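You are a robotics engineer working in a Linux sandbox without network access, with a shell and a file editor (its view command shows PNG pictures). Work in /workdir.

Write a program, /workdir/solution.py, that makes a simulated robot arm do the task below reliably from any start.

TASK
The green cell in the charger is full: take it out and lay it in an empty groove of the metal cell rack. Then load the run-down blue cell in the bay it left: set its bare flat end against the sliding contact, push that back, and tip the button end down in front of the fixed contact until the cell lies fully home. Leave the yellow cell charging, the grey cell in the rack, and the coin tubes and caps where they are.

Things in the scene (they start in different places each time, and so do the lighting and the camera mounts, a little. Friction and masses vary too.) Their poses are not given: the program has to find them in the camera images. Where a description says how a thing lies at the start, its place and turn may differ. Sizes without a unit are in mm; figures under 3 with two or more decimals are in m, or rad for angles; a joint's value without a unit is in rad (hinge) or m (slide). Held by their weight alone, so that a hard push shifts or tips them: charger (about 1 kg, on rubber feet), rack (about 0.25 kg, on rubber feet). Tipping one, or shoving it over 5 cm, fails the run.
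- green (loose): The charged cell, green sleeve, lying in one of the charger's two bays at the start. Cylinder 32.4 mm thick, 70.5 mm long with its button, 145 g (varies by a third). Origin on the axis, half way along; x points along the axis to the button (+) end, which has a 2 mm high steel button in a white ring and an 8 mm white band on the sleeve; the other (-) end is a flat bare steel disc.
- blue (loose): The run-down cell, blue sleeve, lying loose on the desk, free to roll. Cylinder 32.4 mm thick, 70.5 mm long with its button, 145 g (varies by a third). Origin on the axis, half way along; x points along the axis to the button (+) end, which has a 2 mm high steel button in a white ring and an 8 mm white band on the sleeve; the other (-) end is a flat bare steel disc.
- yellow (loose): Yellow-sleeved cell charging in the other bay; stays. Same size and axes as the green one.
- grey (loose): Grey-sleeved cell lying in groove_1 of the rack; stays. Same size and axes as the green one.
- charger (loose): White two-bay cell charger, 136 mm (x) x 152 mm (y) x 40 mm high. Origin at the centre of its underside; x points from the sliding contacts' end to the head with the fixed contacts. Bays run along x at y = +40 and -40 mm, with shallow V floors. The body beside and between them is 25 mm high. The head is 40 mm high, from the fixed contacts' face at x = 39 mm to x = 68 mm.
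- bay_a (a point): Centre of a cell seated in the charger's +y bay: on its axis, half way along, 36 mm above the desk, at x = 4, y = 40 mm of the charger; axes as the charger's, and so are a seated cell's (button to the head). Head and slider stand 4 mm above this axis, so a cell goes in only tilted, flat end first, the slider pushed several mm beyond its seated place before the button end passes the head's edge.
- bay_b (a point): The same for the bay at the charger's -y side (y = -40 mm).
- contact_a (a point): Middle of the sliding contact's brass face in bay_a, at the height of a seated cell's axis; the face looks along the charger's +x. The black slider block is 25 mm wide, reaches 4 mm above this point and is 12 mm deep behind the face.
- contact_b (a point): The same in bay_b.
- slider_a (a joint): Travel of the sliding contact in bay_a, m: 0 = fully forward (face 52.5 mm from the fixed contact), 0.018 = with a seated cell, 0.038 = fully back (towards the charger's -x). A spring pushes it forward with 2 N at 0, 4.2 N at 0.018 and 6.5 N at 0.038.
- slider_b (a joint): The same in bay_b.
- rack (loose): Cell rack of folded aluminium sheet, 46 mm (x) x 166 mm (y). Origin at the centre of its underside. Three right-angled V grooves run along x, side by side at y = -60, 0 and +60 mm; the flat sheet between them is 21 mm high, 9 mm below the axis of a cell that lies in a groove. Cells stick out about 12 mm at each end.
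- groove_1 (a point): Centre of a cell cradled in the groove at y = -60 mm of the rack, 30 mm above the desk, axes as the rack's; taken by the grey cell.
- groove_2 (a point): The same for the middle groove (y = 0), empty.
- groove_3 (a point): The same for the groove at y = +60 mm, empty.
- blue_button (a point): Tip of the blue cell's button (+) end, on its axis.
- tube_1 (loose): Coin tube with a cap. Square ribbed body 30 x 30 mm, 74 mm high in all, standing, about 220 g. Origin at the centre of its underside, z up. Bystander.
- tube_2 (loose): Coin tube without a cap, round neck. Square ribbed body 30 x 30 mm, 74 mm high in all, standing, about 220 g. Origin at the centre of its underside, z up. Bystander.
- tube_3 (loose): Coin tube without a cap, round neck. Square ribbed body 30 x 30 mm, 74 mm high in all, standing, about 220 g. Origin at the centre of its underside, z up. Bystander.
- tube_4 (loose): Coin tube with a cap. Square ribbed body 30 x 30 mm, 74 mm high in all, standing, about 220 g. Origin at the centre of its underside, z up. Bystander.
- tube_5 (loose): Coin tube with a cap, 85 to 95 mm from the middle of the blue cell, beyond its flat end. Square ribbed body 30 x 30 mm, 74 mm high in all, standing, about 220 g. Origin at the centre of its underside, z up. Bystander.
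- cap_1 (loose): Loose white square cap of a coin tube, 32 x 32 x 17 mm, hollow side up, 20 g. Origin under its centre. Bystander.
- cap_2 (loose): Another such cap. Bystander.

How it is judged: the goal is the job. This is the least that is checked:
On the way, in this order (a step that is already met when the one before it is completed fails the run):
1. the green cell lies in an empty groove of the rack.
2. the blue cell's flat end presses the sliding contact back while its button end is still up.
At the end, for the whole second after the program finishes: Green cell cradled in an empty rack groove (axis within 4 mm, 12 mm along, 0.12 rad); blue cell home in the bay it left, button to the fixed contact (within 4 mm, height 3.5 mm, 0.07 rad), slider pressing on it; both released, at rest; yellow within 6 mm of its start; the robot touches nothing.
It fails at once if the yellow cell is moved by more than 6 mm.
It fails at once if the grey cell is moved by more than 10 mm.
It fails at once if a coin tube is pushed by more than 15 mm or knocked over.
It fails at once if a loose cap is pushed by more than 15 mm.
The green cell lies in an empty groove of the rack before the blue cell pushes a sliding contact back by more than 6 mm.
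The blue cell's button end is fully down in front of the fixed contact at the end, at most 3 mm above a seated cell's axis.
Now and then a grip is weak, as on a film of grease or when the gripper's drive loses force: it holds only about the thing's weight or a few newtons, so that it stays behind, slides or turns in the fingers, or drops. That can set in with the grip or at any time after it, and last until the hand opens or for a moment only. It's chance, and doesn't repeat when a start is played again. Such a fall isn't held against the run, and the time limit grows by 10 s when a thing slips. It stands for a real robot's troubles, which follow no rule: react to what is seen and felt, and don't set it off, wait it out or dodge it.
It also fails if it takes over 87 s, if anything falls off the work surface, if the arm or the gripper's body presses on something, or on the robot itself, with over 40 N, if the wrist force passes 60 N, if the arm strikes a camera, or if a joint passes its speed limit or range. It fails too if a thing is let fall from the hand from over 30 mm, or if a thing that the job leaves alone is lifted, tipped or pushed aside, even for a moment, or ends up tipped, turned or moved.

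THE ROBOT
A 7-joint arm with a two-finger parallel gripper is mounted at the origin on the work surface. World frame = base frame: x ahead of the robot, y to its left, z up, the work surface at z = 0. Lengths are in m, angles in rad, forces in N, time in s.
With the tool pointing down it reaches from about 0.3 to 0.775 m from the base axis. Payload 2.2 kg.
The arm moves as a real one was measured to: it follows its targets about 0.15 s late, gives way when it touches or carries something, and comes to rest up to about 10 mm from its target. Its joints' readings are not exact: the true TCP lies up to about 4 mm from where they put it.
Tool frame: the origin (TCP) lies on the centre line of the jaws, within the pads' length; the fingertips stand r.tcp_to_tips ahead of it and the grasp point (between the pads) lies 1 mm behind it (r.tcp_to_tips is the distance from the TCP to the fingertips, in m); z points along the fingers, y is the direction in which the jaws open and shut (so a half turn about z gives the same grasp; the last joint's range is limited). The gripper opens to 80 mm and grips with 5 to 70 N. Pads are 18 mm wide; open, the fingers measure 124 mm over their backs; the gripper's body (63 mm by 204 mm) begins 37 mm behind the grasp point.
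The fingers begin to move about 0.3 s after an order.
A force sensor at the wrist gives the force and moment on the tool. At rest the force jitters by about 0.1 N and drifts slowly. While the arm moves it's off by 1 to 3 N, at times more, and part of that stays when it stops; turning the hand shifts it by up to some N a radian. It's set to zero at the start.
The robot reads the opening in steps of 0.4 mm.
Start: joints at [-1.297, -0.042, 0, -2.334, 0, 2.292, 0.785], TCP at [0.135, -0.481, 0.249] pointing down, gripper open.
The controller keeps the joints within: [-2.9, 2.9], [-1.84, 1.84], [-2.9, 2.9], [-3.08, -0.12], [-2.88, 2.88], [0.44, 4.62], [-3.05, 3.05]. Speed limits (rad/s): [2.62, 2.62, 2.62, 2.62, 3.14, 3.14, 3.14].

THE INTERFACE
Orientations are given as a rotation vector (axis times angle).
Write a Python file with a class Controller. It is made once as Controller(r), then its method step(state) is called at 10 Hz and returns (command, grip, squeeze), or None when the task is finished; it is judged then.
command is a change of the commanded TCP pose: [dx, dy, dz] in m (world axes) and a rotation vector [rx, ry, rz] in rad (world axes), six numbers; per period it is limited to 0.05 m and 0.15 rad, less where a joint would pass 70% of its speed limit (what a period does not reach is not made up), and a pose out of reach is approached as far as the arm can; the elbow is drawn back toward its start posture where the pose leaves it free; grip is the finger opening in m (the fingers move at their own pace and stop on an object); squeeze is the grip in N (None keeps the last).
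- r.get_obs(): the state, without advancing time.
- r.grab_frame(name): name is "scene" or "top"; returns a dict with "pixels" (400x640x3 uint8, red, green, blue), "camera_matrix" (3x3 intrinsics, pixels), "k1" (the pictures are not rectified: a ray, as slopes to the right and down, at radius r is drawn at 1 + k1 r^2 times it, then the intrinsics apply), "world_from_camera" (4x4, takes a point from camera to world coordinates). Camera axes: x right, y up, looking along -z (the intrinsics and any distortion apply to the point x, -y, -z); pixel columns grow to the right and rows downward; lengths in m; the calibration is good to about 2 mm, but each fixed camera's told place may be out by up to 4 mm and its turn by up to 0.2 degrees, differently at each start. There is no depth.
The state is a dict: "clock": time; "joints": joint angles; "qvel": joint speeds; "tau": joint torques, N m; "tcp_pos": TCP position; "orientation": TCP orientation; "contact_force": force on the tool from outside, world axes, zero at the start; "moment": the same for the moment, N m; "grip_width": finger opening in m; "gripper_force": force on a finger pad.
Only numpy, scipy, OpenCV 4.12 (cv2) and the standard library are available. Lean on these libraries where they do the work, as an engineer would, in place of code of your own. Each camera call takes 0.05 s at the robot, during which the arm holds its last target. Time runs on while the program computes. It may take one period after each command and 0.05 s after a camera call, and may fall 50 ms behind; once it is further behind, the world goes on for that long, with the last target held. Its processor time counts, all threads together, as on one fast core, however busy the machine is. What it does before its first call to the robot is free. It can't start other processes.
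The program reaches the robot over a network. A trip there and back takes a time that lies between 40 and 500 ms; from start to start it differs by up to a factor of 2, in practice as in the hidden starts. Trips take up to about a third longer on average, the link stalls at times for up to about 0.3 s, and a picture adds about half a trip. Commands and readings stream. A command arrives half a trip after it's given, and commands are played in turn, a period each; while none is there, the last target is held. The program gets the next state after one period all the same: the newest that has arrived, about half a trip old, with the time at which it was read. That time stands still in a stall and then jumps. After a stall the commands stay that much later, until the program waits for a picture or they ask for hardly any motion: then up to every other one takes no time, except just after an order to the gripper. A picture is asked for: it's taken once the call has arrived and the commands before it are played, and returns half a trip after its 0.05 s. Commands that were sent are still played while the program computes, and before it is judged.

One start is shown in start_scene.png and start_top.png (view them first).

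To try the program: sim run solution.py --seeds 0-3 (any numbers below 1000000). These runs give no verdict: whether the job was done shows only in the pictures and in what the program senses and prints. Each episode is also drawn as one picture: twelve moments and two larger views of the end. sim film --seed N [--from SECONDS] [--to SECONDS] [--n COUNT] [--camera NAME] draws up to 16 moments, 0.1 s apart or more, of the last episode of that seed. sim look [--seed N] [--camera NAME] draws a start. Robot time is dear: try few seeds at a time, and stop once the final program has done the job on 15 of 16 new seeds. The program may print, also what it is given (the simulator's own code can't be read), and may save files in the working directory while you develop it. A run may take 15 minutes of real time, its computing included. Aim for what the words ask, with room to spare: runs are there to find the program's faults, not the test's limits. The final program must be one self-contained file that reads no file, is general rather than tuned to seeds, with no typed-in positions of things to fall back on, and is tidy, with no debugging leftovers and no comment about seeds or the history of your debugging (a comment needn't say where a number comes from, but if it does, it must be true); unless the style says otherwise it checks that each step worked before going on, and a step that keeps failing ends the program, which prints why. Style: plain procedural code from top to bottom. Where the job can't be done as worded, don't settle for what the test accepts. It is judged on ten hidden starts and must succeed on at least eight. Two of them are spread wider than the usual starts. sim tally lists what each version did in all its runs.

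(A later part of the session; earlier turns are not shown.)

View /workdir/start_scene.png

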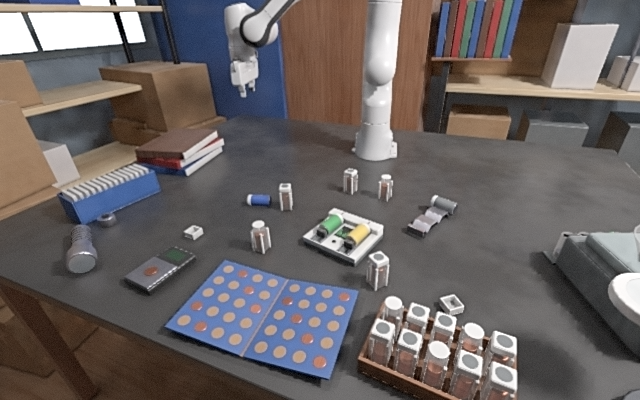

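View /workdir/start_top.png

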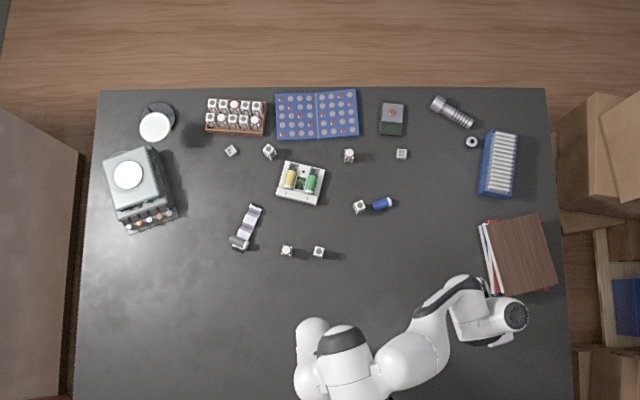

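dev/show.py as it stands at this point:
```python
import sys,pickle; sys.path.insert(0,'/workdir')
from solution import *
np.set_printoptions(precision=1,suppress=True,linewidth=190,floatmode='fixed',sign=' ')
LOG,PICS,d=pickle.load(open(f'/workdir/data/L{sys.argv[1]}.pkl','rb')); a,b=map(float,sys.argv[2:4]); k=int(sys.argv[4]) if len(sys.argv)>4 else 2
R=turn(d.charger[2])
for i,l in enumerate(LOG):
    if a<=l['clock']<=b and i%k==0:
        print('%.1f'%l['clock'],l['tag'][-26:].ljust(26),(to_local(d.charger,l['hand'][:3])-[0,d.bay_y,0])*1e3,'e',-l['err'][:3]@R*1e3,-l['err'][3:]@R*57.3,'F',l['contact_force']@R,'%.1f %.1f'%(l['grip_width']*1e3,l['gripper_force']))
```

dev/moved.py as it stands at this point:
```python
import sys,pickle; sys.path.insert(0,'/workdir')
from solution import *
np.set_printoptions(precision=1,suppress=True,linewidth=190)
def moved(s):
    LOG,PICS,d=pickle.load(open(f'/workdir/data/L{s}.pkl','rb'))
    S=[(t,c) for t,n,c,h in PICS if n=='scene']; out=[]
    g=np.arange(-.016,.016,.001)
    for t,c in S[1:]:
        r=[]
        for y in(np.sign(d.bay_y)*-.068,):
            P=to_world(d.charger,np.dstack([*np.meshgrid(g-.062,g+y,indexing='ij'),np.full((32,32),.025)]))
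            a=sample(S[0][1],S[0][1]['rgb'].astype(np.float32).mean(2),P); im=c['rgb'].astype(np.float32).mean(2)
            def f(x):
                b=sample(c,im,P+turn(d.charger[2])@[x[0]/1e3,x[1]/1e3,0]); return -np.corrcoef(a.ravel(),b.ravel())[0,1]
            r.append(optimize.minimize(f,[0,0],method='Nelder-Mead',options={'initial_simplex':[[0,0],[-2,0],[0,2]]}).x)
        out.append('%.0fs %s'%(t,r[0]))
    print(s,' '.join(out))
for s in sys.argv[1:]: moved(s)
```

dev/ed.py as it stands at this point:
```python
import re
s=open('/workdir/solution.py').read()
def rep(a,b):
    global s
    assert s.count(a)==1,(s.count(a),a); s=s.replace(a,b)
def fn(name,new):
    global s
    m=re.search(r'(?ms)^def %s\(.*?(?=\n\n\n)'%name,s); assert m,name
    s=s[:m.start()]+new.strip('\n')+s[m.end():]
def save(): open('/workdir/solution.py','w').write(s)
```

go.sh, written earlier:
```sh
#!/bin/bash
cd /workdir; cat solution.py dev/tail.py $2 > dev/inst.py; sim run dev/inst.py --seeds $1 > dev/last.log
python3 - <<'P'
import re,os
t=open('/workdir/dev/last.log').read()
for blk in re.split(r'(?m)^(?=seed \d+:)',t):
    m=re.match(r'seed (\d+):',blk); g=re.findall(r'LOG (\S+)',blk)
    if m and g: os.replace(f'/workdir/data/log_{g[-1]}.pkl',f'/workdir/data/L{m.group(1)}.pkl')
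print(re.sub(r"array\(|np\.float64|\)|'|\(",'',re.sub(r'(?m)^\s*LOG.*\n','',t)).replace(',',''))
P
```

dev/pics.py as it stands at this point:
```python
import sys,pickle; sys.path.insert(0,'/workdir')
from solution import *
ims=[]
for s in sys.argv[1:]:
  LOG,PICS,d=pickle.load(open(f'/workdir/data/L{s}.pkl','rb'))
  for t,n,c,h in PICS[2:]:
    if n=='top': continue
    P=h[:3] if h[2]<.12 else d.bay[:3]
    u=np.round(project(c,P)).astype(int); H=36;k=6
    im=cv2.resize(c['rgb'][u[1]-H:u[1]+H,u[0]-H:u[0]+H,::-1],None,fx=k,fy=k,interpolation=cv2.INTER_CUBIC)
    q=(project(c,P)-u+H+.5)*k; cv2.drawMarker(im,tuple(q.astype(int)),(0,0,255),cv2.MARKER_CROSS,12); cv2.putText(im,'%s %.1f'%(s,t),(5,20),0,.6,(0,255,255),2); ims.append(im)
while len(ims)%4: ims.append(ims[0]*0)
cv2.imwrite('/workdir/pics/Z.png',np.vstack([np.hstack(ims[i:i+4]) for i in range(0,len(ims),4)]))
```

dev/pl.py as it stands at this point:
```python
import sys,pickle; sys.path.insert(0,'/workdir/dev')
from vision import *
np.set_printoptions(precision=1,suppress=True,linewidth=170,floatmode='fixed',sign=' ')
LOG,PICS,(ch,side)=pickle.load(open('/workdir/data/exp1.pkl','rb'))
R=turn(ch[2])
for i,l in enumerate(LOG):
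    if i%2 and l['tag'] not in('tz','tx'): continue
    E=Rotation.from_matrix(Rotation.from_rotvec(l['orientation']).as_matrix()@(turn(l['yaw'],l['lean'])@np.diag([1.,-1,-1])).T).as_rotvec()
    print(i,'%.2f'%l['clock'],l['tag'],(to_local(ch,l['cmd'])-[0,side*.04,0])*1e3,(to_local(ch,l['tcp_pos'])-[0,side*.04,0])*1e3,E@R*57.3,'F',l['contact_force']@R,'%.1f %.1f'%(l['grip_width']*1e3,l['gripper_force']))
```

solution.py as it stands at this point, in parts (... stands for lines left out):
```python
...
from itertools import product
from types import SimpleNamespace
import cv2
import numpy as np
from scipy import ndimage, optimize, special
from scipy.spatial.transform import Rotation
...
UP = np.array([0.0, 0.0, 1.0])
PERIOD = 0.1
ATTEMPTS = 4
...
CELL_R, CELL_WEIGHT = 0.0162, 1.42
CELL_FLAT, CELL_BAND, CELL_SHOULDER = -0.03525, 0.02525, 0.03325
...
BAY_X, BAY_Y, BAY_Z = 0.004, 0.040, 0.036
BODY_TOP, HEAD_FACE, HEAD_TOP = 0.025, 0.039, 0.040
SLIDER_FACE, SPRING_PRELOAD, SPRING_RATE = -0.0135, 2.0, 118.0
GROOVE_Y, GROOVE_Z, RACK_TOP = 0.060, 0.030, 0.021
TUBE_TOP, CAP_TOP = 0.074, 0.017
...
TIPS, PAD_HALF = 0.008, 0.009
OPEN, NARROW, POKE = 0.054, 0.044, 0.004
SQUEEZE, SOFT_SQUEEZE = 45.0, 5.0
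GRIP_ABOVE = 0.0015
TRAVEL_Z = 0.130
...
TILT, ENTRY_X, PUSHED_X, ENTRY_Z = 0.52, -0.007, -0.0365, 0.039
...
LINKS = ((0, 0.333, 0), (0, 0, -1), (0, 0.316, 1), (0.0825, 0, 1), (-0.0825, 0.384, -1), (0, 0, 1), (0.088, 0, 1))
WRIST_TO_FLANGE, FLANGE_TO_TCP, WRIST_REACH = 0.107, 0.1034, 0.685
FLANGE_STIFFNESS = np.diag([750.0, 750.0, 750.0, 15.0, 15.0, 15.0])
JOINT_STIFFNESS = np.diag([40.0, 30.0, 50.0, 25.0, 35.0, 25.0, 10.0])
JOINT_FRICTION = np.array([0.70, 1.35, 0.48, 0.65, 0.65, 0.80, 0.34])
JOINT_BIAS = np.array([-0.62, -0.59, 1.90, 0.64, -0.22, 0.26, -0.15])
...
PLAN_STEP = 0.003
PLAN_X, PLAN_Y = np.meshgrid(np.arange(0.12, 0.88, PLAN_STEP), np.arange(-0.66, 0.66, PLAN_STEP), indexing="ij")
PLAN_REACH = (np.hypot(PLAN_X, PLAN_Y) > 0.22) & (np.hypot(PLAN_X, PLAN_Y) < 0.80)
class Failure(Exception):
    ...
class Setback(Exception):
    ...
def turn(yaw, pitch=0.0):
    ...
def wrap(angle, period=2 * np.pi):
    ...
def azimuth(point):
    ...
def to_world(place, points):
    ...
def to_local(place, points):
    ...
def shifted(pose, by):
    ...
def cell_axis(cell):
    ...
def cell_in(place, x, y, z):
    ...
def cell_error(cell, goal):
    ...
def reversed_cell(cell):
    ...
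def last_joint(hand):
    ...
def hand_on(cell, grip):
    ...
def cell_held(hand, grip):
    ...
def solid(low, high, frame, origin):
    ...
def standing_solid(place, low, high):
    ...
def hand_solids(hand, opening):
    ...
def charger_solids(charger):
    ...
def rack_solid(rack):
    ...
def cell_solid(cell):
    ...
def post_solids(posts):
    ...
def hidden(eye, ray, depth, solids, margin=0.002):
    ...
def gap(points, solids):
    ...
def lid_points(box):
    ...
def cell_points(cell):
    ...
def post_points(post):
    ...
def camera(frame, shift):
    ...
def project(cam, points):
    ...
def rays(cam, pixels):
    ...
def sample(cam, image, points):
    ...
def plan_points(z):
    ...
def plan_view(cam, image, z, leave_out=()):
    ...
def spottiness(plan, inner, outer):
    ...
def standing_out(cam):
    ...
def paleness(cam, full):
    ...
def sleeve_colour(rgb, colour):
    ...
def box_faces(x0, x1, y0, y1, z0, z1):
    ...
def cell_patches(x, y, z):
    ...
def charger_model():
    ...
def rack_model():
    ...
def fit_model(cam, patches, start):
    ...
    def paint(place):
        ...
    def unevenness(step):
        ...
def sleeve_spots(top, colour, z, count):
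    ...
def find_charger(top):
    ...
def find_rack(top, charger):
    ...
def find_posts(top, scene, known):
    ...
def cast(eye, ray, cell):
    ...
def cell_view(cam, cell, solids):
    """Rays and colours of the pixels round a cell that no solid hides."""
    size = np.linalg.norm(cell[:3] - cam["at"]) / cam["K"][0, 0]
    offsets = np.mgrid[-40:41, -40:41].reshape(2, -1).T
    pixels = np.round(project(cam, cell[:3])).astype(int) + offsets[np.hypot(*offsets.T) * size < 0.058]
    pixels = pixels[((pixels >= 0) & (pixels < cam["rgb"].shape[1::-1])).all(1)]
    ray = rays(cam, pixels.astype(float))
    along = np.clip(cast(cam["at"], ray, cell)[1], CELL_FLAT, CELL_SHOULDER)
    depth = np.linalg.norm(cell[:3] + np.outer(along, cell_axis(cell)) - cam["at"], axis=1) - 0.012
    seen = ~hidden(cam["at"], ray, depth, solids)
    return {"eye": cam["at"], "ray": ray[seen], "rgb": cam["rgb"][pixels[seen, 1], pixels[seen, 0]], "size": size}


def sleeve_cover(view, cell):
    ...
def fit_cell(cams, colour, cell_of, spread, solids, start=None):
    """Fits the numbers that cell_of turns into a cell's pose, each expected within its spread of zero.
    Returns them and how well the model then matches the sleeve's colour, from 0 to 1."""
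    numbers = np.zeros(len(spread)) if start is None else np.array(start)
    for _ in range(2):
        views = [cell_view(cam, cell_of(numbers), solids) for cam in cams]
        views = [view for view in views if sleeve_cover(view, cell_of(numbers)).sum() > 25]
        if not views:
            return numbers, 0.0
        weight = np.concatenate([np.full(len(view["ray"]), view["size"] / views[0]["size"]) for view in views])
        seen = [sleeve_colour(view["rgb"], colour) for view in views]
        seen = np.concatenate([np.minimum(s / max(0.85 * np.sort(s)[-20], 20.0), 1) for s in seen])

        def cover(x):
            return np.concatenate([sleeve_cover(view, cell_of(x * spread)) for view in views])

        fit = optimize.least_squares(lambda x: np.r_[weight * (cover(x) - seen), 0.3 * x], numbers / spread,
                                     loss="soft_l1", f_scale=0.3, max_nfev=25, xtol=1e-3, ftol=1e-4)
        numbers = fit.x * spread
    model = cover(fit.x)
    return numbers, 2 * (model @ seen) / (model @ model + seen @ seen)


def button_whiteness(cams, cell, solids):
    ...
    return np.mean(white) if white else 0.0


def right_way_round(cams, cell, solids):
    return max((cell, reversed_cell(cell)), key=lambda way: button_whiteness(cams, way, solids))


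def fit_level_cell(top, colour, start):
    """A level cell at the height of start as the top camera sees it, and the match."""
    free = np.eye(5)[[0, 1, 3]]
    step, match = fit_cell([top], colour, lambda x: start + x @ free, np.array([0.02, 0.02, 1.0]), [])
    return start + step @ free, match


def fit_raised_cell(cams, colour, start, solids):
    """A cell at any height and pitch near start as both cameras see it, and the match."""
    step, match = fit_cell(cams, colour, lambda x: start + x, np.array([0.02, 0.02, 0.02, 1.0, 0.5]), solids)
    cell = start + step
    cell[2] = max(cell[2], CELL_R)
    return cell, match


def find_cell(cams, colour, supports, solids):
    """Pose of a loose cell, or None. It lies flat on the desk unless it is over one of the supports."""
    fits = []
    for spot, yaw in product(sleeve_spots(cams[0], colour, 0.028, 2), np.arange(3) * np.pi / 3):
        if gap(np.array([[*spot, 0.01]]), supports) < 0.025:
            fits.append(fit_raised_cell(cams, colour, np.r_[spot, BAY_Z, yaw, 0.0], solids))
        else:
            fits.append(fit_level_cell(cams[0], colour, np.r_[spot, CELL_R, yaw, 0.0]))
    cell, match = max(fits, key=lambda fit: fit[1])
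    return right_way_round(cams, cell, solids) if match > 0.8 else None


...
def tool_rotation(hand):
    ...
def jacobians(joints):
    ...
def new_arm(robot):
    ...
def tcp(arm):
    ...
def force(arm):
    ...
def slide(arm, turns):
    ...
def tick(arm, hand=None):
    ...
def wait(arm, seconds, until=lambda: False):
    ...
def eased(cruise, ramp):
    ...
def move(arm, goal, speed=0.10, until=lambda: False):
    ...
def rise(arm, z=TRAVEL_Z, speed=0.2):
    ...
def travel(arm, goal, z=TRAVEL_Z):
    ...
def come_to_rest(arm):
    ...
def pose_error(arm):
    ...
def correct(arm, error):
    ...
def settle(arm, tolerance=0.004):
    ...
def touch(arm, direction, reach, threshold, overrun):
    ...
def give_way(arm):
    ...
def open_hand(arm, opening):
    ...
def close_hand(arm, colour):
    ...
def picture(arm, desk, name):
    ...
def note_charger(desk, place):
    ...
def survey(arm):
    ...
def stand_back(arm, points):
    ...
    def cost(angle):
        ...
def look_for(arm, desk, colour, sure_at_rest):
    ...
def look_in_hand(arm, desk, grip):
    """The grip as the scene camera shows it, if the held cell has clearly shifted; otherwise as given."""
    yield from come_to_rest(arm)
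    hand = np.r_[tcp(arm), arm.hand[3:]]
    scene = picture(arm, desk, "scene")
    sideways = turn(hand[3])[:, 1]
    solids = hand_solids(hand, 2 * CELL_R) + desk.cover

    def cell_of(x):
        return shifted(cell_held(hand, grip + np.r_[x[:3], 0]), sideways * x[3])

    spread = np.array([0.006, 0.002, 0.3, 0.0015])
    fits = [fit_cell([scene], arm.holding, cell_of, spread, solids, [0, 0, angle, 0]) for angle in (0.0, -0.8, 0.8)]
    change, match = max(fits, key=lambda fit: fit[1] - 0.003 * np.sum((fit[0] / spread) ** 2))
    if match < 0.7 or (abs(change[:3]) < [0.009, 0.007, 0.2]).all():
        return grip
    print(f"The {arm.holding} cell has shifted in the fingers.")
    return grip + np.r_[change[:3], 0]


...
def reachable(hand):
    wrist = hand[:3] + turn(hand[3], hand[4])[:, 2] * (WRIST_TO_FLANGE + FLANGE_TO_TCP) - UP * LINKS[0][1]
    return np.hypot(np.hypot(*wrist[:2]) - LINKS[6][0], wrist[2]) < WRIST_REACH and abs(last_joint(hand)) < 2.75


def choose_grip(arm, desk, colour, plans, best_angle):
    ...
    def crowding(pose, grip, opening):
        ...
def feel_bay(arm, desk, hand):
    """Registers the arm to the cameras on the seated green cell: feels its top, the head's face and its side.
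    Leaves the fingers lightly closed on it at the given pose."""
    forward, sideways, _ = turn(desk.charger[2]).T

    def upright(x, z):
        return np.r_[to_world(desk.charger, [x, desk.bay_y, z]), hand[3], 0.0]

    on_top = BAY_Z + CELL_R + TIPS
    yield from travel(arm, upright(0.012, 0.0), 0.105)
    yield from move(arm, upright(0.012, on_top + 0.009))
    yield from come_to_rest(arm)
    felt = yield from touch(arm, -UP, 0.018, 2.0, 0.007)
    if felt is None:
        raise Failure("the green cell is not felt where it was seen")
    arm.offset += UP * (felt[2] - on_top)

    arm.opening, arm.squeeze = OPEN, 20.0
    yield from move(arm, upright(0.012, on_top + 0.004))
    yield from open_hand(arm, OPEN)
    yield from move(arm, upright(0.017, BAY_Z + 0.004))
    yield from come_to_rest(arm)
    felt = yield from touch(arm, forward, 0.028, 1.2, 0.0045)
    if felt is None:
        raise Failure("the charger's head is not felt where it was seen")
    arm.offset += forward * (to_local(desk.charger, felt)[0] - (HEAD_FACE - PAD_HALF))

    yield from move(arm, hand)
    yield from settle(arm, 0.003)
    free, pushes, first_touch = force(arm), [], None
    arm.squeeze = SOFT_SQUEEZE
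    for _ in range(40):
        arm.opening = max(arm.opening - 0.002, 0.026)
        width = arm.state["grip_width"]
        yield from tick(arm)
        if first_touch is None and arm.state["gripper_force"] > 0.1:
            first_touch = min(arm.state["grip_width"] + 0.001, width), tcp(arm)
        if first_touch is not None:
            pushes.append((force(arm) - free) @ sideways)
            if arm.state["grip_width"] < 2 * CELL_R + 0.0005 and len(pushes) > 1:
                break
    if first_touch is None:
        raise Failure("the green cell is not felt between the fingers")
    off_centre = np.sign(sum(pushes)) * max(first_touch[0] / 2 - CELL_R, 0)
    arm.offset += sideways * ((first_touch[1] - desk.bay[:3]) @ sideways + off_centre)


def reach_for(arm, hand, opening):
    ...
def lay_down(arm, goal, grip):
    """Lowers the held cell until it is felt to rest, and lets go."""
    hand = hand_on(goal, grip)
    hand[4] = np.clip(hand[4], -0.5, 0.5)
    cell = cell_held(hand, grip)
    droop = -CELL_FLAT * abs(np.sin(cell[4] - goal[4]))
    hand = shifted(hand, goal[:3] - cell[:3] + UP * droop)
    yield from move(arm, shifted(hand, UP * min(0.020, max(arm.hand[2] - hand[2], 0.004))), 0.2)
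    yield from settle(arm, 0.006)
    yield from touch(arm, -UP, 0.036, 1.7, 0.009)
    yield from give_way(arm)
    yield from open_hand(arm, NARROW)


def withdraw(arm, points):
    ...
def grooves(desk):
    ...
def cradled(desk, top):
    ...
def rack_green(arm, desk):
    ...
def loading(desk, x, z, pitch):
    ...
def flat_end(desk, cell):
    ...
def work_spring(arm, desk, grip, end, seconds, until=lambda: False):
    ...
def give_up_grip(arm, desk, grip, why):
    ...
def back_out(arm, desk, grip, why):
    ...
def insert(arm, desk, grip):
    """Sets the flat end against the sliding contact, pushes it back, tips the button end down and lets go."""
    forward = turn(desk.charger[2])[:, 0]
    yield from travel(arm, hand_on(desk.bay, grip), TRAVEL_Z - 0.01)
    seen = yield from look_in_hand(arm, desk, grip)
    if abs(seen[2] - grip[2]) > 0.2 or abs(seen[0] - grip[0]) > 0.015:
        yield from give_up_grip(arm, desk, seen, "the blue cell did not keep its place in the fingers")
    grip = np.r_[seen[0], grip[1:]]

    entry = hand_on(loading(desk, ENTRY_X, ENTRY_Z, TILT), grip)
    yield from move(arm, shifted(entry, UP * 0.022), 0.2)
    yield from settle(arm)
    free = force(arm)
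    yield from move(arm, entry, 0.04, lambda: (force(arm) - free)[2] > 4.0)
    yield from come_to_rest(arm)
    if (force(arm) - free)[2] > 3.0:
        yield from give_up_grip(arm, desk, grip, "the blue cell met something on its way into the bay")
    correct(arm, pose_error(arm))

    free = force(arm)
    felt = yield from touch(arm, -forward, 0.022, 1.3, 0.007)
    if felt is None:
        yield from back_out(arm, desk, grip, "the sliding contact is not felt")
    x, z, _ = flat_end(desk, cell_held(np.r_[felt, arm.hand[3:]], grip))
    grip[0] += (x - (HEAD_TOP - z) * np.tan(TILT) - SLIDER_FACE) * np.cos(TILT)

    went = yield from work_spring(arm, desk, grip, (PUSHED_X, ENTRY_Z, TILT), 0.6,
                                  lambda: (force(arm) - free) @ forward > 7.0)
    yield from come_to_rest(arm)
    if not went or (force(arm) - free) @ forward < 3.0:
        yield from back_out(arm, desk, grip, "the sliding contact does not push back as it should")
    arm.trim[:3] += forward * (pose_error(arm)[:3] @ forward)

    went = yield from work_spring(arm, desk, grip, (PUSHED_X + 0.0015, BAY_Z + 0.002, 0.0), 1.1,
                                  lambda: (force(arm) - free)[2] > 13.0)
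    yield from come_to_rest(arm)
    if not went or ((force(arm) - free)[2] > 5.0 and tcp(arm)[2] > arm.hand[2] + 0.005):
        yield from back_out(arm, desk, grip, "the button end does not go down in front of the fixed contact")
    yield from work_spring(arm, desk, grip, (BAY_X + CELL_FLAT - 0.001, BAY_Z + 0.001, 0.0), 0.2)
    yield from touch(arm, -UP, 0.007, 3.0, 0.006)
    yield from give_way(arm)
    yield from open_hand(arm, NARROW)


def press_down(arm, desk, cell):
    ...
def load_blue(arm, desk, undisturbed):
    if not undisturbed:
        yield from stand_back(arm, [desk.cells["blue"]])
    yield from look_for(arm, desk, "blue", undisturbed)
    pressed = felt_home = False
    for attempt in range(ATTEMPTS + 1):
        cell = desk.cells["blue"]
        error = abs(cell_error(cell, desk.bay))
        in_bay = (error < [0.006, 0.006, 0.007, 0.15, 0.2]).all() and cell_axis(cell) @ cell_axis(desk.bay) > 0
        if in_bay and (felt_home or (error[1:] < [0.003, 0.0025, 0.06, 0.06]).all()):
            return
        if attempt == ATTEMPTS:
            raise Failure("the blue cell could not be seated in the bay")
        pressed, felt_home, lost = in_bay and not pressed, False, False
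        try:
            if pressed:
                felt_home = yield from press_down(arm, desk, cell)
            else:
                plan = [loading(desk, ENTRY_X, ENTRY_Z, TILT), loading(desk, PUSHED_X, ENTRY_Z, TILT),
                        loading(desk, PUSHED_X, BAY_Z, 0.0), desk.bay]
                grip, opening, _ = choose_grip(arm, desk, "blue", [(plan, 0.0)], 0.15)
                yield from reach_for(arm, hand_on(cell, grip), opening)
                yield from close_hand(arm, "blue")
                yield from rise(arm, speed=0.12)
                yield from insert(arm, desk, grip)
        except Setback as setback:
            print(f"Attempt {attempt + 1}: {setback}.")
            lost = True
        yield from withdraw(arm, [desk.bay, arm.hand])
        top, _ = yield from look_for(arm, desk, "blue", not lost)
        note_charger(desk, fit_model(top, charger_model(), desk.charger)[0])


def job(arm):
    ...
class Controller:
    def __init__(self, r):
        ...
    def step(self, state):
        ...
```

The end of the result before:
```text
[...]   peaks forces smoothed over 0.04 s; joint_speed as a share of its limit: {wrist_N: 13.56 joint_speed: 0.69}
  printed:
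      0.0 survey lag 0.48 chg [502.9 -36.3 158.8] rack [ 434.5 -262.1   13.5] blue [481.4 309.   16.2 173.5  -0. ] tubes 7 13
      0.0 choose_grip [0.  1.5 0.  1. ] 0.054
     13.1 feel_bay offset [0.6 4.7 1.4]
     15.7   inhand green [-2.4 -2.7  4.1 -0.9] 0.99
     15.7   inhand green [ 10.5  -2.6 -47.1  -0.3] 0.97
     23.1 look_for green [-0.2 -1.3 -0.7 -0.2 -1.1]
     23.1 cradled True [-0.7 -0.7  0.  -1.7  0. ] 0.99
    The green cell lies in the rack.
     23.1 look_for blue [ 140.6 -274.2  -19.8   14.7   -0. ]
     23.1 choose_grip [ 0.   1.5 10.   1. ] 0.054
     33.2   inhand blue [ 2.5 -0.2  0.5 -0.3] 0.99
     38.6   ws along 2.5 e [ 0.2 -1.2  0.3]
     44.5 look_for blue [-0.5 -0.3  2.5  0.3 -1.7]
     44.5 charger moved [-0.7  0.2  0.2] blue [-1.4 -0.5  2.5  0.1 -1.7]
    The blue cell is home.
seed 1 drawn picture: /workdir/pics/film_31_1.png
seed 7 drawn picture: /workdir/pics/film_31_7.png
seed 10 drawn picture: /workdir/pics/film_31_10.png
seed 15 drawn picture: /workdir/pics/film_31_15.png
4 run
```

```bash
cd /workdir; cat > dev/stat.py <<'E'
import sys,pickle; sys.path.insert(0,'/workdir')
from solution import *
np.set_printoptions(precision=1,suppress=True,linewidth=190)
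for s in sys.argv[1:]:
    LOG,PICS,d=pickle.load(open(f'/workdir/data/L{s}.pkl','rb')); R=turn(d.charger[2])
    T=[l['tag'] for l in LOG]; F=np.array([l['contact_force'] for l in LOG])
    i=next(k for k,t in enumerate(T) if t=='rise/move'); lift=(F[i:i+14]-F[i-1])@R
    k=[k for k,t in enumerate(T) if t.startswith('feel_bay/touch')]; j=k[-1]; fx=((F[j-8:j+10]-F[j-12])@R)[:,0].min()
    j=next(k for k,t in enumerate(T) if t=='lay_down/open_hand/wait'); l=LOG[j+2]; Rr=turn(d.rack[2])
    m=[k for k,t in enumerate(T) if t.startswith('insert/work_spring')]; ins=(F[m[0]:m[-1]+15]-F[m[0]-15])@R
    b=[k for k,t in enumerate(T) if t=='insert/open_hand/wait']
    print(s,'xtouch %.1f'%fx,'lift min',lift.min(0),'rack tcp',to_local(d.rack,l['tcp'])*1e3,'F',(F[j+2]-F[j-10])@Rr,'ins max',ins.max(0),'bay tcp',(to_local(d.charger,LOG[b[-1]-3]['tcp'])-[0,d.bay_y,0])*1e3 if b else '')
E
python3 dev/stat.py 0 1 2 3 6 7 10 15
cat > dev/ih.py <<'E'
import sys,pickle; sys.path.insert(0,'/workdir')
np_src=open('/workdir/solution.py').read()
import numpy as np
np.set_printoptions(precision=1,suppress=True,linewidth=220)
base='seen = [sleeve_colour(view["rgb"], colour) for view in views]'
sat="seen = ~hidden(cam[\"at\"], ray, depth, solids)"
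V={'base':[], 'sat':[(sat,sat+' & (cam["rgb"][pixels[:, 1], pixels[:, 0]].max(1) < 245)')]}
for k in(40,100):
  V['norm%d'%k]=[(base,'seen = [sleeve_colour(view["rgb"], colour)*200/(view["rgb"].max(1)+%d) for view in views]'%k)]
V['sqrt']=[("np.minimum(s / max(0.85 * np.sort(s)[-20], 20.0), 1)","np.clip((s-5) / max(0.65 * np.sort(s)[-20], 20.0), 0,1)")]
V['norm+sat']=V['norm40']+V['sat']
for name,reps in V.items():
    src=np_src
    for a,b in reps: assert a in src; src=src.replace(a,b)
    g={}; exec(src,g); globals().update({k:v for k,v in g.items() if k!='V'}); out=[];desk=[];fin=[]
    for s in (1,7,10,15,0,3,6):
        LOG,PICS,d=pickle.load(open(f'/workdir/data/L{s}.pkl','rb'))
        P=[dict(c,rgb=c['rgb'].astype(np.float32)) for t,n,c,h in PICS]
        idx=[i for i,p in enumerate(PICS) if p[1]=='scene' and PICS[i-1][1]!='top']
        al={1:0,7:-2.7,10:.9,15:2.5,0:-3.2,3:-3.3,6:-2.4}[s]; ang={1:(0,15,1,1),7:(0,10,1,1),10:(15,20,1,1),15:(0,10,1,1),0:(0,10,1,0),3:(0,10,1,1),6:(0,15,1,0)}[s]
        for k,(i,col) in enumerate(zip(idx,('green','blue'))):
            hand=PICS[i][3]; grip=np.array([k*al/1e3,.0015,np.radians(ang[k]),ang[2+k]]); sw=turn(hand[3])[:,1]
            x,m=fit_cell([P[i]],col,lambda x:shifted(cell_held(hand,grip+np.r_[x[:3],0]),sw*x[3]),np.array([.006,.002,.3,.0015]),hand_solids(hand,.0324)+d.cover)
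            out.append(x*[1e3,1e3,57.3,1e3])
        b0=dict(globals()); c=find_cell(P[:2],'blue',d.supports,d.cover)
        if name=='base': REF=globals().setdefault('REF',{}); REF[s]=c
        desk.append(cell_error(c,REF[s])[0]*1e3+al)
        fin.append(cell_error(find_cell(P[-2:],'blue',d.supports,d.cover),d.bay)*[1e3,1e3,1e3,57.3,57.3])
    out=np.array(out); print(name,'inhand',out.mean(0),out.std(0),out[:,0],'desk',np.array(desk),'final',np.mean(fin,0),np.std(fin,0))
E
python3 dev/ih.py
```

```text
0 xtouch -2.6 lift min [-1.   0.4 -4.2] rack tcp [ 2.1 61.6 32.4] F [2.  0.2 3.6] ins max [6.6 0.9 8.3] bay tcp [-1.4 -0.4 37.8]
1 xtouch -3.1 lift min [-2.  -5.2 -5.2] rack tcp [-0.4 59.9 33.6] F [-1.4 -1.6  7.1] ins max [7.  0.9 7.3] bay tcp [ 0.6  0.6 39.5]
2 xtouch -3.6 lift min [-1.5 -0.1 -3.4] rack tcp [ 0.  60.2 32.1] F [-2.2  0.4  8.9] ins max [6.6 1.3 6.8] bay tcp [ 0.7 -0.  38.4]
3 xtouch -2.4 lift min [-0.5 -0.4 -4.2] rack tcp [ 0.1 58.5 31.3] F [-0.7  3.3  7. ] ins max [6.3 2.7 7.7] bay tcp [-0.2 -0.4 38.2]
6 xtouch -3.1 lift min [-0.   0.3 -2.8] rack tcp [-1.4 -1.1 36.1] F [-0.7 -2.9  3.1] ins max [6.3 2.1 7.4] bay tcp [-0.5  0.2 38.7]
7 xtouch -3.3 lift min [-0.2 -0.1 -3.4] rack tcp [-0.8 57.4 31.3] F [-0.6 -0.9  0.2] ins max [7.  1.9 7.9] bay tcp [-0.5  0.3 39.5]
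10 xtouch -2.6 lift min [-1.  -2.3 -4.7] rack tcp [ 0.5 61.6 30.3] F [ 2.9 -0.2  8.9] ins max [7.  2.7 8.4] bay tcp [ 4.1 -0.4 38.7]
15 xtouch -3.5 lift min [-0.6 -3.3 -4.4] rack tcp [ 0.2 -2.8 31.5] F [-0.5  0.   3.2] ins max [ 7.7  1.8 10.2] bay tcp [ 4.7 -0.5 39. ]
base inhand [ 0.9 -0.1  1.3 -0.2] [4.6 1.7 2.7 0.5] [ 1.9  8.2 -2.9 -2.1 -3.8  6.1 -2.4  0.2 -1.8  0.1  6.5 10.  -4.8 -1.9] desk [ 0.  -2.7  0.9  2.5 -3.2 -3.3 -2.4] final [-1.2 -0.6  0.9  0.5 -1.3] [0.5 0.7 1.2 0.7 1.1]
sat inhand [ 0.9 -0.1  1.3 -0.2] [4.6 1.7 2.7 0.5] [ 1.9  8.2 -2.9 -2.1 -3.8  6.1 -2.4  0.2 -1.8  0.1  6.5 10.  -4.8 -1.9] desk [ 1.2 -2.4  0.9  3.1 -2.9 -2.9 -2. ] final [-0.4 -0.6  0.8 -0.  -0.6] [0.5 0.7 1.6 0.5 1.2]
norm40 inhand [ 2.3 -1.2  2.6 -0.3] [4.9 1.7 2.7 0.5] [ 3.6 13.5 -1.8 -1.1 -2.7  8.2 -1.6  1.  -0.7  2.7  4.9  9.5 -2.2 -0.5] desk [-0.8 -4.  -1.   1.6 -4.2 -5.1 -4.4] final [-1.7  0.   0.7 -1.1 -0.9] [0.5 0.5 1.3 0.9 1.6]
norm100 inhand [ 1.8 -0.9  2.2 -0.2] [4.7 1.6 2.4 0.5] [ 2.2 11.3 -2.1 -1.2 -3.1  8.4 -1.8  0.8 -1.9  1.5  5.3  9.6 -2.9 -0.7] desk [-0.6 -3.7 -0.6  1.8 -4.  -4.5 -3.9] final [-1.5 -0.1  0.7 -0.6 -0.9] [0.4 0.5 1.2 0.9 1.4]
sqrt inhand [-0.3  0.2  1.5 -0.2] [5.3 1.7 3.1 0.5] [ 0.9  7.9 -5.3 -3.5 -5.4  6.2 -2.8  0.6 -6.3 -1.6  5.4  9.6 -7.  -2.6] desk [ 0.2 -2.6  0.9  2.7 -3.1 -3.2 -2.4] final [-0.9 -0.7  0.8 -0.  -0.5] [0.5 0.8 1.2 0.6 0.8]
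norm+sat inhand [ 2.3 -1.2  2.7 -0.2] [4.8 1.7 2.7 0.5] [ 3.6 13.5 -1.8 -1.1 -2.7  8.1 -1.6  1.  -0.7  2.7  4.9  9.5 -2.2 -0.5] desk [-0.2 -4.1 -1.   1.7 -4.2 -5.1 -4.5] final [-1.4  0.1  0.5 -1.3 -0.8] [0.5 0.4 1.3 0.9 1.3]
```

```bash
cd /workdir; python3 dev/show.py 1 10.8 14.2 1; python3 dev/moved.py 0 1 2 3 7 10 15
```

```text
10.9 y/settle/come_to_rest/wait [ 3.9 -0.0 37.5] e [ 0.4  0.2  0.5] [ 0.1  0.3  0.9] F [-1.2 -1.9 -0.2] 54.1 0.0
11.0 el_bay/settle/come_to_rest [ 3.9 -0.0 37.5] e [ 0.4  1.0  0.1] [ 0.1  0.3  0.9] F [-1.1 -1.9  0.0] 54.1 0.0
11.1 feel_bay                   [ 3.9 -0.0 37.5] e [ 0.2  1.1  0.4] [ 0.1  0.3  0.9] F [-0.9 -1.9  0.0] 54.1 0.0
11.2 feel_bay                   [ 3.9 -0.0 37.5] e [ 0.1  1.1  0.4] [ 0.1  0.3  0.9] F [-1.1 -2.1 -0.0] 54.1 0.0
11.3 feel_bay                   [ 3.9 -0.0 37.5] e [ 0.1  1.0  0.4] [ 0.1  0.2  0.9] F [-1.2 -1.9  0.0] 54.1 0.0
11.4 feel_bay                   [ 3.9 -0.0 37.5] e [ 0.1  0.7  0.4] [ 0.0  0.2  0.7] F [-1.3 -1.7 -0.5] 54.1 0.0
11.5 feel_bay                   [ 3.9 -0.0 37.5] e [ 0.1 -0.1  0.4] [-0.2  0.2  0.3] F [-0.9 -1.7 -0.4] 54.1 0.0
11.6 feel_bay                   [ 3.9 -0.0 37.5] e [-0.2 -0.9  0.4] [-0.3  0.2 -0.0] F [-1.2 -2.0  0.1] 53.3 0.0
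11.7 feel_bay                   [ 3.9 -0.0 37.5] e [-0.3 -1.1  0.5] [-0.4  0.2 -0.1] F [-1.0 -1.8 -0.2] 51.4 0.0
11.8 feel_bay                   [ 3.9 -0.0 37.5] e [-0.3 -1.2  0.5] [-0.4  0.2 -0.1] F [-1.2 -2.1 -0.1] 49.5 0.0
11.9 feel_bay                   [ 3.9 -0.0 37.5] e [-0.2 -0.4  0.6] [-0.4  0.2 -0.2] F [-1.0  0.6  0.6] 47.2 1.8
12.0 feel_bay                   [ 3.9 -0.0 37.5] e [-0.1  0.5  0.9] [-0.3  0.2 -0.3] F [-1.6  1.4 -0.2] 45.4 1.3
12.1 feel_bay                   [ 3.9 -0.0 37.5] e [-0.1  1.4  1.1] [-0.3  0.2 -0.3] F [-1.7  1.1 -0.7] 43.5 1.4
12.2 feel_bay                   [ 3.9 -0.0 37.5] e [-0.1  2.2  1.3] [-0.2  0.2 -0.4] F [-1.2  1.3  0.6] 41.2 1.7
12.3 feel_bay                   [ 3.9 -0.0 37.5] e [-0.1  3.0  1.5] [-0.1  0.2 -0.4] F [-1.1  2.0  0.5] 39.3 2.0
12.4 feel_bay                   [ 3.9 -0.0 37.5] e [-0.1  3.8  1.8] [-0.1  0.3 -0.5] F [-0.8  2.7  0.9] 37.4 2.3
12.5 feel_bay                   [ 3.9 -0.0 37.5] e [-0.1  4.3  1.9] [-0.1  0.3 -0.5] F [-0.4  3.4  2.2] 35.9 3.1
12.6 feel_bay                   [ 3.9 -0.0 37.5] e [-0.1  5.3  2.3] [ 0.0  0.3 -0.6] F [-1.3  2.2  1.5] 33.3 2.2
12.7 close_hand/wait            [ 3.9 -0.0 37.5] e [-0.1 -1.9  2.4] [ 0.0  0.3 -0.6] F [-0.3  2.9  1.8] 32.1 5.0
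12.8 close_hand/wait            [ 3.9 -0.0 37.5] e [-0.1 -1.9  2.4] [ 0.0  0.3 -0.6] F [-0.4  2.5  1.6] 32.1 5.0
12.9 rise/move                  [ 3.9 -0.0 39.0] e [-0.1 -1.9  0.9] [ 0.0  0.3 -0.6] F [-0.2  2.8  2.5] 31.8 45.0
13.0 rise/move                  [ 3.9 -0.0 42.1] e [-0.1 -1.7 -2.2] [ 0.0  0.3 -0.6] F [-0.9  0.2  1.0] 31.8 45.0
13.1 rise/move                  [ 3.9 -0.0 46.8] e [-0.1 -1.5 -6.8] [-0.1  0.2 -0.5] F [-0.7 -2.8  1.6] 31.8 45.0
13.2 rise/move                  [ 3.9 -0.0 52.9] e [ -0.1  -1.5 -12.9] [-0.2  0.1 -0.4] F [-1.6 -2.2 -0.2] 31.8 44.9
13.3 rise/move                  [ 3.9 -0.0 60.6] e [ -0.1  -1.4 -20.6] [-0.2  0.1 -0.4] F [-1.4 -2.3 -1.0] 31.8 44.9
13.4 rise/move                  [ 3.9 -0.0 68.3] e [ -0.2  -1.4 -28.0] [-0.2  0.2 -0.4] F [-1.5 -2.5 -3.6] 31.8 45.0
13.5 rise/move                  [ 3.9 -0.0 76.0] e [ -0.2  -1.3 -33.8] [-0.2  0.1 -0.4] F [ 0.3 -1.9 -3.6] 31.8 45.0
13.6 rise/move                  [ 3.9 -0.0 83.7] e [ -0.3  -1.0 -36.2] [-0.3 -0.0 -0.4] F [ 2.3 -2.3 -3.2] 31.8 45.0
13.7 rise/move                  [ 3.9 -0.0 91.5] e [  0.7  -0.3 -35.8] [-0.4 -0.3 -0.4] F [ 2.2 -1.0 -2.8] 31.8 45.0
13.8 rise/move                  [ 3.9 -0.0 99.2] e [  0.2   0.7 -33.6] [-0.4 -0.2 -0.4] F [-0.7 -1.4 -0.8] 31.8 45.0
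13.9 rise/move                  [  3.9  -0.0 106.9] e [ -2.1   1.6 -30.8] [-0.2  0.2 -0.4] F [-1.6 -0.7 -0.5] 31.8 45.0
14.0 rise/move                  [  3.9  -0.0 114.6] e [ -2.5   1.7 -30.1] [-0.2  0.2 -0.5] F [-1.2 -2.4 -0.2] 31.8 45.0
14.1 rise/move                  [  3.9  -0.0 120.8] e [ -2.4   1.7 -28.7] [-0.3  0.2 -0.5] F [-1.3 -2.0 -0.7] 31.8 45.0
14.2 rise/move                  [  3.9  -0.0 125.4] e [ -2.3   1.7 -26.9] [-0.3  0.2 -0.5] F [-2.4 -1.0 -0.0] 31.8 45.0
0 14s [-0.  -0.2] 23s [ 0. -0.] 23s [-0.  0.] 37s [-0.  -0.2] 49s [-0.1 -0.1]
1 15s [-0.2  0.1] 23s [0.1 0.1] 23s [0.1 0. ] 34s [-0.2  0.1] 46s [0.4 0.1]
2 18s [-0.1  0.1] 19s [-0.   0.1] 27s [0.2 0. ] 35s [0.  0.2] 36s [0.  0.2] 37s [0.  0.2] 48s [-0.  -0.6] 60s [0.  0.2]
3 15s [0. 0.] 23s [ 0.2 -0. ] 23s [ 0.2 -0. ] 35s [0. 0.] 47s [-0. -0.]
7 15s [-0.6 -0.7] 23s [-0.2 -0. ] 23s [-0.2 -0. ] 35s [-1.6 -0.4] 47s [-0.1 -0.1]
10 16s [-1.   0.5] 24s [-0.  0.] 24s [0. 0.] 36s [-1.2  0.5] 48s [-0.1  0.1]
15 16s [-0.3  0.4] 23s [0.1 0.5] 23s [0.1 0.5] 33s [-0.2  0.5] 44s [-0.2  0.3]
```

```bash
cd /workdir; python3 - <<'E'
import sys; sys.path.insert(0,'/workdir/dev')
from ed import *
rep('''            if arm.state["grip_width"] < 2 * CELL_R + 0.0005 and len(pushes) > 1:''','''            if abs(sum(pushes)) > 2.0 or (arm.state["grip_width"] < 2 * CELL_R + 0.0005 and len(pushes) > 1):''')
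rep('''@ sideways + off_centre)
''','''@ sideways + off_centre)
    yield from wait(arm, 0.2)
''')
rep('''    Leaves the fingers lightly closed on it at the given pose."""''','''    Leaves the fingers round it at the given pose."""''')
rep("[0.009, 0.007, 0.2]).all()","[0.014, 0.007, 0.2]).all()")
rep(''' or abs(seen[0] - grip[0]) > 0.015:
        yield from give_up_grip(arm, desk, seen, "the blue cell did not keep its place in the fingers")
    grip = np.r_[seen[0], grip[1:]]
''',''' or abs(seen[0] - grip[0]) > 0.014:
        yield from give_up_grip(arm, desk, seen, "the blue cell did not keep its place in the fingers")
''')
rep("    grip[0] += (x - (HEAD_TOP - z) * np.tan(TILT) - SLIDER_FACE) * np.cos(TILT)","    grip = grip + [(x - (HEAD_TOP - z) * np.tan(TILT) - SLIDER_FACE) * np.cos(TILT), 0, 0, 0]")
rep("0.036, 1.7, 0.009)","0.036, 1.7, 0.008)")
rep('''    return np.hypot(np.hypot(*wrist[:2]) - LINKS[6][0], wrist[2]) < WRIST_REACH and abs(last_joint(hand)) < 2.75''','''    stretch = np.hypot(np.hypot(*wrist[:2]) - LINKS[6][0], wrist[2])
    return stretch < WRIST_REACH and np.hypot(*hand[:2]) > 0.27 and abs(last_joint(hand)) < 2.75''')
fn('back_out','''
def back_out(arm, desk, grip, free, why):
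    """Raises the button end, lets the sliding contact come forward until it pushes no more, and lets go."""
    def relaxed():
        return (force(arm) - free) @ cell_axis(desk.bay) < 1.0

    if not relaxed():
        x = flat_end(desk, cell_held(arm.hand, grip))[0]
        yield from work_spring(arm, desk, grip, (x, ENTRY_Z + 0.002, TILT), 0.5)
        yield from work_spring(arm, desk, grip, (ENTRY_X, ENTRY_Z + 0.002, TILT), 1.8, relaxed)
    arm.load = -CELL_WEIGHT * UP
    yield from tick(arm, np.r_[tcp(arm), arm.hand[3:]])
    yield from come_to_rest(arm)
    yield from touch(arm, -UP, 0.012, 1.7, 0.008)
    yield from give_way(arm)
    yield from open_hand(arm, NARROW)
    raise Setback(why)
''')
rep('''back_out(arm, desk, grip, "the sliding contact is''','''back_out(arm, desk, grip, free, "the sliding contact is''')
rep('''back_out(arm, desk, grip, "the sliding contact does''','''back_out(arm, desk, grip, free, "the sliding contact does''')
rep('''back_out(arm, desk, grip, "the button end does not go down in front of the fixed contact")''','''back_out(arm, desk, grip, free, "the button end does not go down past the head")''')
rep('''        note_charger(desk, fit_model(top, charger_model(), desk.charger)[0])
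''','''        place = fit_model(top, charger_model(), desk.charger)[0]
        if (abs(place - desk.charger) < [0.006, 0.006, 0.06]).all():
            note_charger(desk, place)
''')
rep("max(0.85 * np.sort(s)[-20], 20.0)","max(0.85 * np.sort(s)[-20], 28.0)")
save()
E
cat > dev/alike.py <<'E'
import sys,pickle; sys.path.insert(0,'/workdir')
import solution; from solution import *
np.set_printoptions(precision=2,suppress=True,linewidth=190)
for s in (0,1,2,3,6,7,10,15):
    LOG,PICS,d=pickle.load(open(f'/workdir/data/L{s}.pkl','rb')); out=[]
    for col in('green','blue'):
        cams=[dict(p[2],rgb=p[2]['rgb'].astype(np.float32)) for p in PICS[-2:]]
        M=[]
        for f in('fit_level_cell','fit_raised_cell'):
            def w(*a,f=globals()[f]): r=f(*a); M.append(r[1]); return r
            setattr(solution,f,w)
        find_cell(cams,col,d.supports,d.cover); real=max(M); M.clear()
        for c in cams: cv2.circle(c['rgb'],tuple(project(c,d.cells[col][:3]).astype(int)),13,(150,150,150),-1)
        find_cell(cams,col,d.supports,d.cover); out+=[real,max(M)]
    print(s,np.array(out))
E
python3 dev/alike.py
cat > dev/inj.py <<'E'

# ---- own fault injection, development only: a brief loosening of the fingers at a chosen step
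_C2=Controller
class Controller(_C2):
    n=0; done=0
    def step(s,st):
        r=super().step(st); d=G.get('desk')
        if r is None or d is None: return r
        col,tag,after,length,width=CASES[min(CASES,key=lambda k:abs(k-d.charger[0]*1e3))]
        if s.arm.holding==col and tag in LOG[-1]['tag']: s.n+=1
        if s.n>after and s.done<length:
            if not s.done: print(_t(),'INJECT',LOG[-1]['tag'])
            s.done+=1; return r[0],width,5.0
        return r
E
(cat dev/inj.py; echo "CASES={586:('green','travel/move',3,6,.036),553:('blue','insert/travel/move',8,6,.036),465:('blue','insert/work_spring',4,3,.0326)}") > dev/inj1.py; dev/go.sh 0,7,3 dev/inj1.py
```

```text
0 [0.98 0.   0.98 0.52]
1 [0.98 0.9  0.98 0.53]
2 [0.98 0.75 0.98 0.53]
3 [0.98 0.85 0.98 0.5 ]
6 [0.98 0.93 0.97 0.53]
7 [0.98 0.84 0.98 0.51]
10 [0.97 0.67 0.98 0.52]
15 [0.99 0.72 0.98 0.52]
seed 0: ran 24.41 s 0.92 s of it while the program computed
  peaks forces smoothed over 0.04 s; joint_speed as a share of its limit: {wrist_N: 30.7 joint_speed: 0.47}
  printed:
      0.0 survey lag 0.49 chg [ 585.7  -63.7 -202.4] rack [399.6 435.2 286.9] blue [ 527.4 -275.3   16.2   36.     0. ] tubes 6 12
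      0.0 choose_grip [0.  1.5 0.  1. ] 0.054
     11.8 feel_bay offset [-2.6 -1.2  1.8]
     14.2   inhand green [-5.7 -0.9  3.1 -0.5] 0.92
     14.7 INJECT travel/move
    Attempt 1: the green cell slipped out of the fingers.
     18.3 look_for green [340.2  79.2 -13.8 -37.7   0. ]
     18.3 cradled False [340.5  75.3   0.  -37.5   0. ] 0.98
    The green cell does not lie in a groove yet.
     18.3 choose_grip [0.  1.5 0.  0. ] 0.054
    Stopped: the hand does not reach its target.
seed 7: ran 80.33 s 1.46 s of it while the program computed
  peaks forces smoothed over 0.04 s; joint_speed as a share of its limit: {wrist_N: 13.02 joint_speed: 0.38}
  printed:
      0.0 survey lag 0.49 chg [553.3 -39.6 167.5] rack [416.3 266.1  44.3] blue [ 574.9 -281.9   16.2  160.9   -0. ] tubes 8 13
      0.0 choose_grip [0.  1.5 0.  1. ] 0.054
     12.4 feel_bay offset [-1.3  0.1  1.5]
     15.1   inhand green [-3.6 -0.1  0.4 -0.4] 0.97
     15.1   inhand green [  7.9  -5.1 -46.   -0. ] 0.97
     22.8 look_for green [ 0.4  0.2  2.6 -2.3 -0.4]
     22.8 cradled True [-1.1 -0.9  0.  -0.4  0. ] 0.99
    The green cell lies in the rack.
     22.8 look_for blue [-77.4 272.  -19.8  -6.4  -0. ]
     22.8 choose_grip [ 0.   1.5 10.   1. ] 0.054
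     33.5 INJECT insert/travel/move
     34.7   inhand blue [-52.4  -0.8   3.8   0.1] 0.00
    Attempt 1: the blue cell slipped out of the fingers.
     37.9 look_for blue [ 1.5 23.3 10.2 85.8 13.7]
     37.9 charger moved [ 0.1  0.1 -0.4] blue [ 1.7 23.4 10.2 86.2 13.7]
     37.9 choose_grip [ 0.   1.5 10.   0. ] 0.054
     47.9   inhand blue [ 1.5  2.9 -6.2 -0.3] 0.98
    Attempt 2: the blue cell met something on its way into the bay.
     56.8 look_for blue [19.2 -3.3 13.  -2.3 23.7]
     56.8 charger moved [ 0.  -0.1  0.2] blue [19.  -3.5 13.  -2.6 23.7]
     56.8 choose_grip [ 0.   1.5 10.   0. ] 0.054
     66.8   inhand blue [-1.1 -1.3  3.1  1.1] 0.98
     66.8   inhand blue [ 11.3  -3.  -49.9   0. ] 0.97
     72.3   ws along 0.1 e [ 0.3 -1.   1. ]
     78.3 look_for blue [-1.  -2.3  1.8 -0.7 -1.4]
     78.3 charger moved [0. 0. 0.] blue [-1.  -2.3  1.8 -0.8 -1.4]
    The blue cell is home.
seed 3: ran 67.61 s 1.0 s of it while the program computed
  peaks forces smoothed over 0.04 s; joint_speed as a share of its limit: {wrist_N: 15.96 joint_speed: 0.53}
  printed:
      0.0 survey lag 0.49 chg [465.   72.  183.3] rack [ 382.7 -318.1   70. ] blue [482.7 343.   16.2 106.1   0. ] tubes 8 13
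      0.0 choose_grip [0.  1.5 0.  1. ] 0.054
     13.3 feel_bay offset [2.2 0.7 1. ]
     15.8   inhand green [ 7.4  1.  -3.4 -0.1] 0.98
     24.2 look_for green [ 0.3  0.9  2.  -0.2 -1.8]
     24.2 cradled True [-0.7  0.1  0.  -0.2  0. ] 0.99
    The green cell lies in the rack.
     24.2 look_for blue [ -37.3 -229.4  -19.8  -77.2    0. ]
     24.2 choose_grip [ 0.   1.5 10.   1. ] 0.054
     35.9   inhand blue [ 6.9  1.2 -3.  -0. ] 0.98
     40.8 INJECT insert/work_spring/work_spring
    Attempt 1: the blue cell slipped out of the fingers.
     45.7 look_for blue [19.4  2.3 12.6  7.6 23.9]
     45.7 charger moved [-0.2  0.1  0.2] blue [19.1  2.3 12.6  7.4 23.9]
     45.7 choose_grip [ 0.   1.5 10.   1. ] 0.054
     53.9   inhand blue [ 4.9  1.1 -2.4 -0.4] 0.98
     59.6   ws along -0.6 e [-0.  -1.4  1.2]
     65.6 look_for blue [-1.1 -0.2 -0.1 -0.5 -0.8]
     65.6 charger moved [ 0.1 -0.1 -0.2] blue [-1.  -0.3 -0.1 -0.3 -0.8]
    The blue cell is home.
seed 0 drawn picture: /workdir/pics/film_34_0.png
seed 3 drawn picture: /workdir/pics/film_34_3.png
seed 7 drawn picture: /workdir/pics/film_34_7.png
3 run
```

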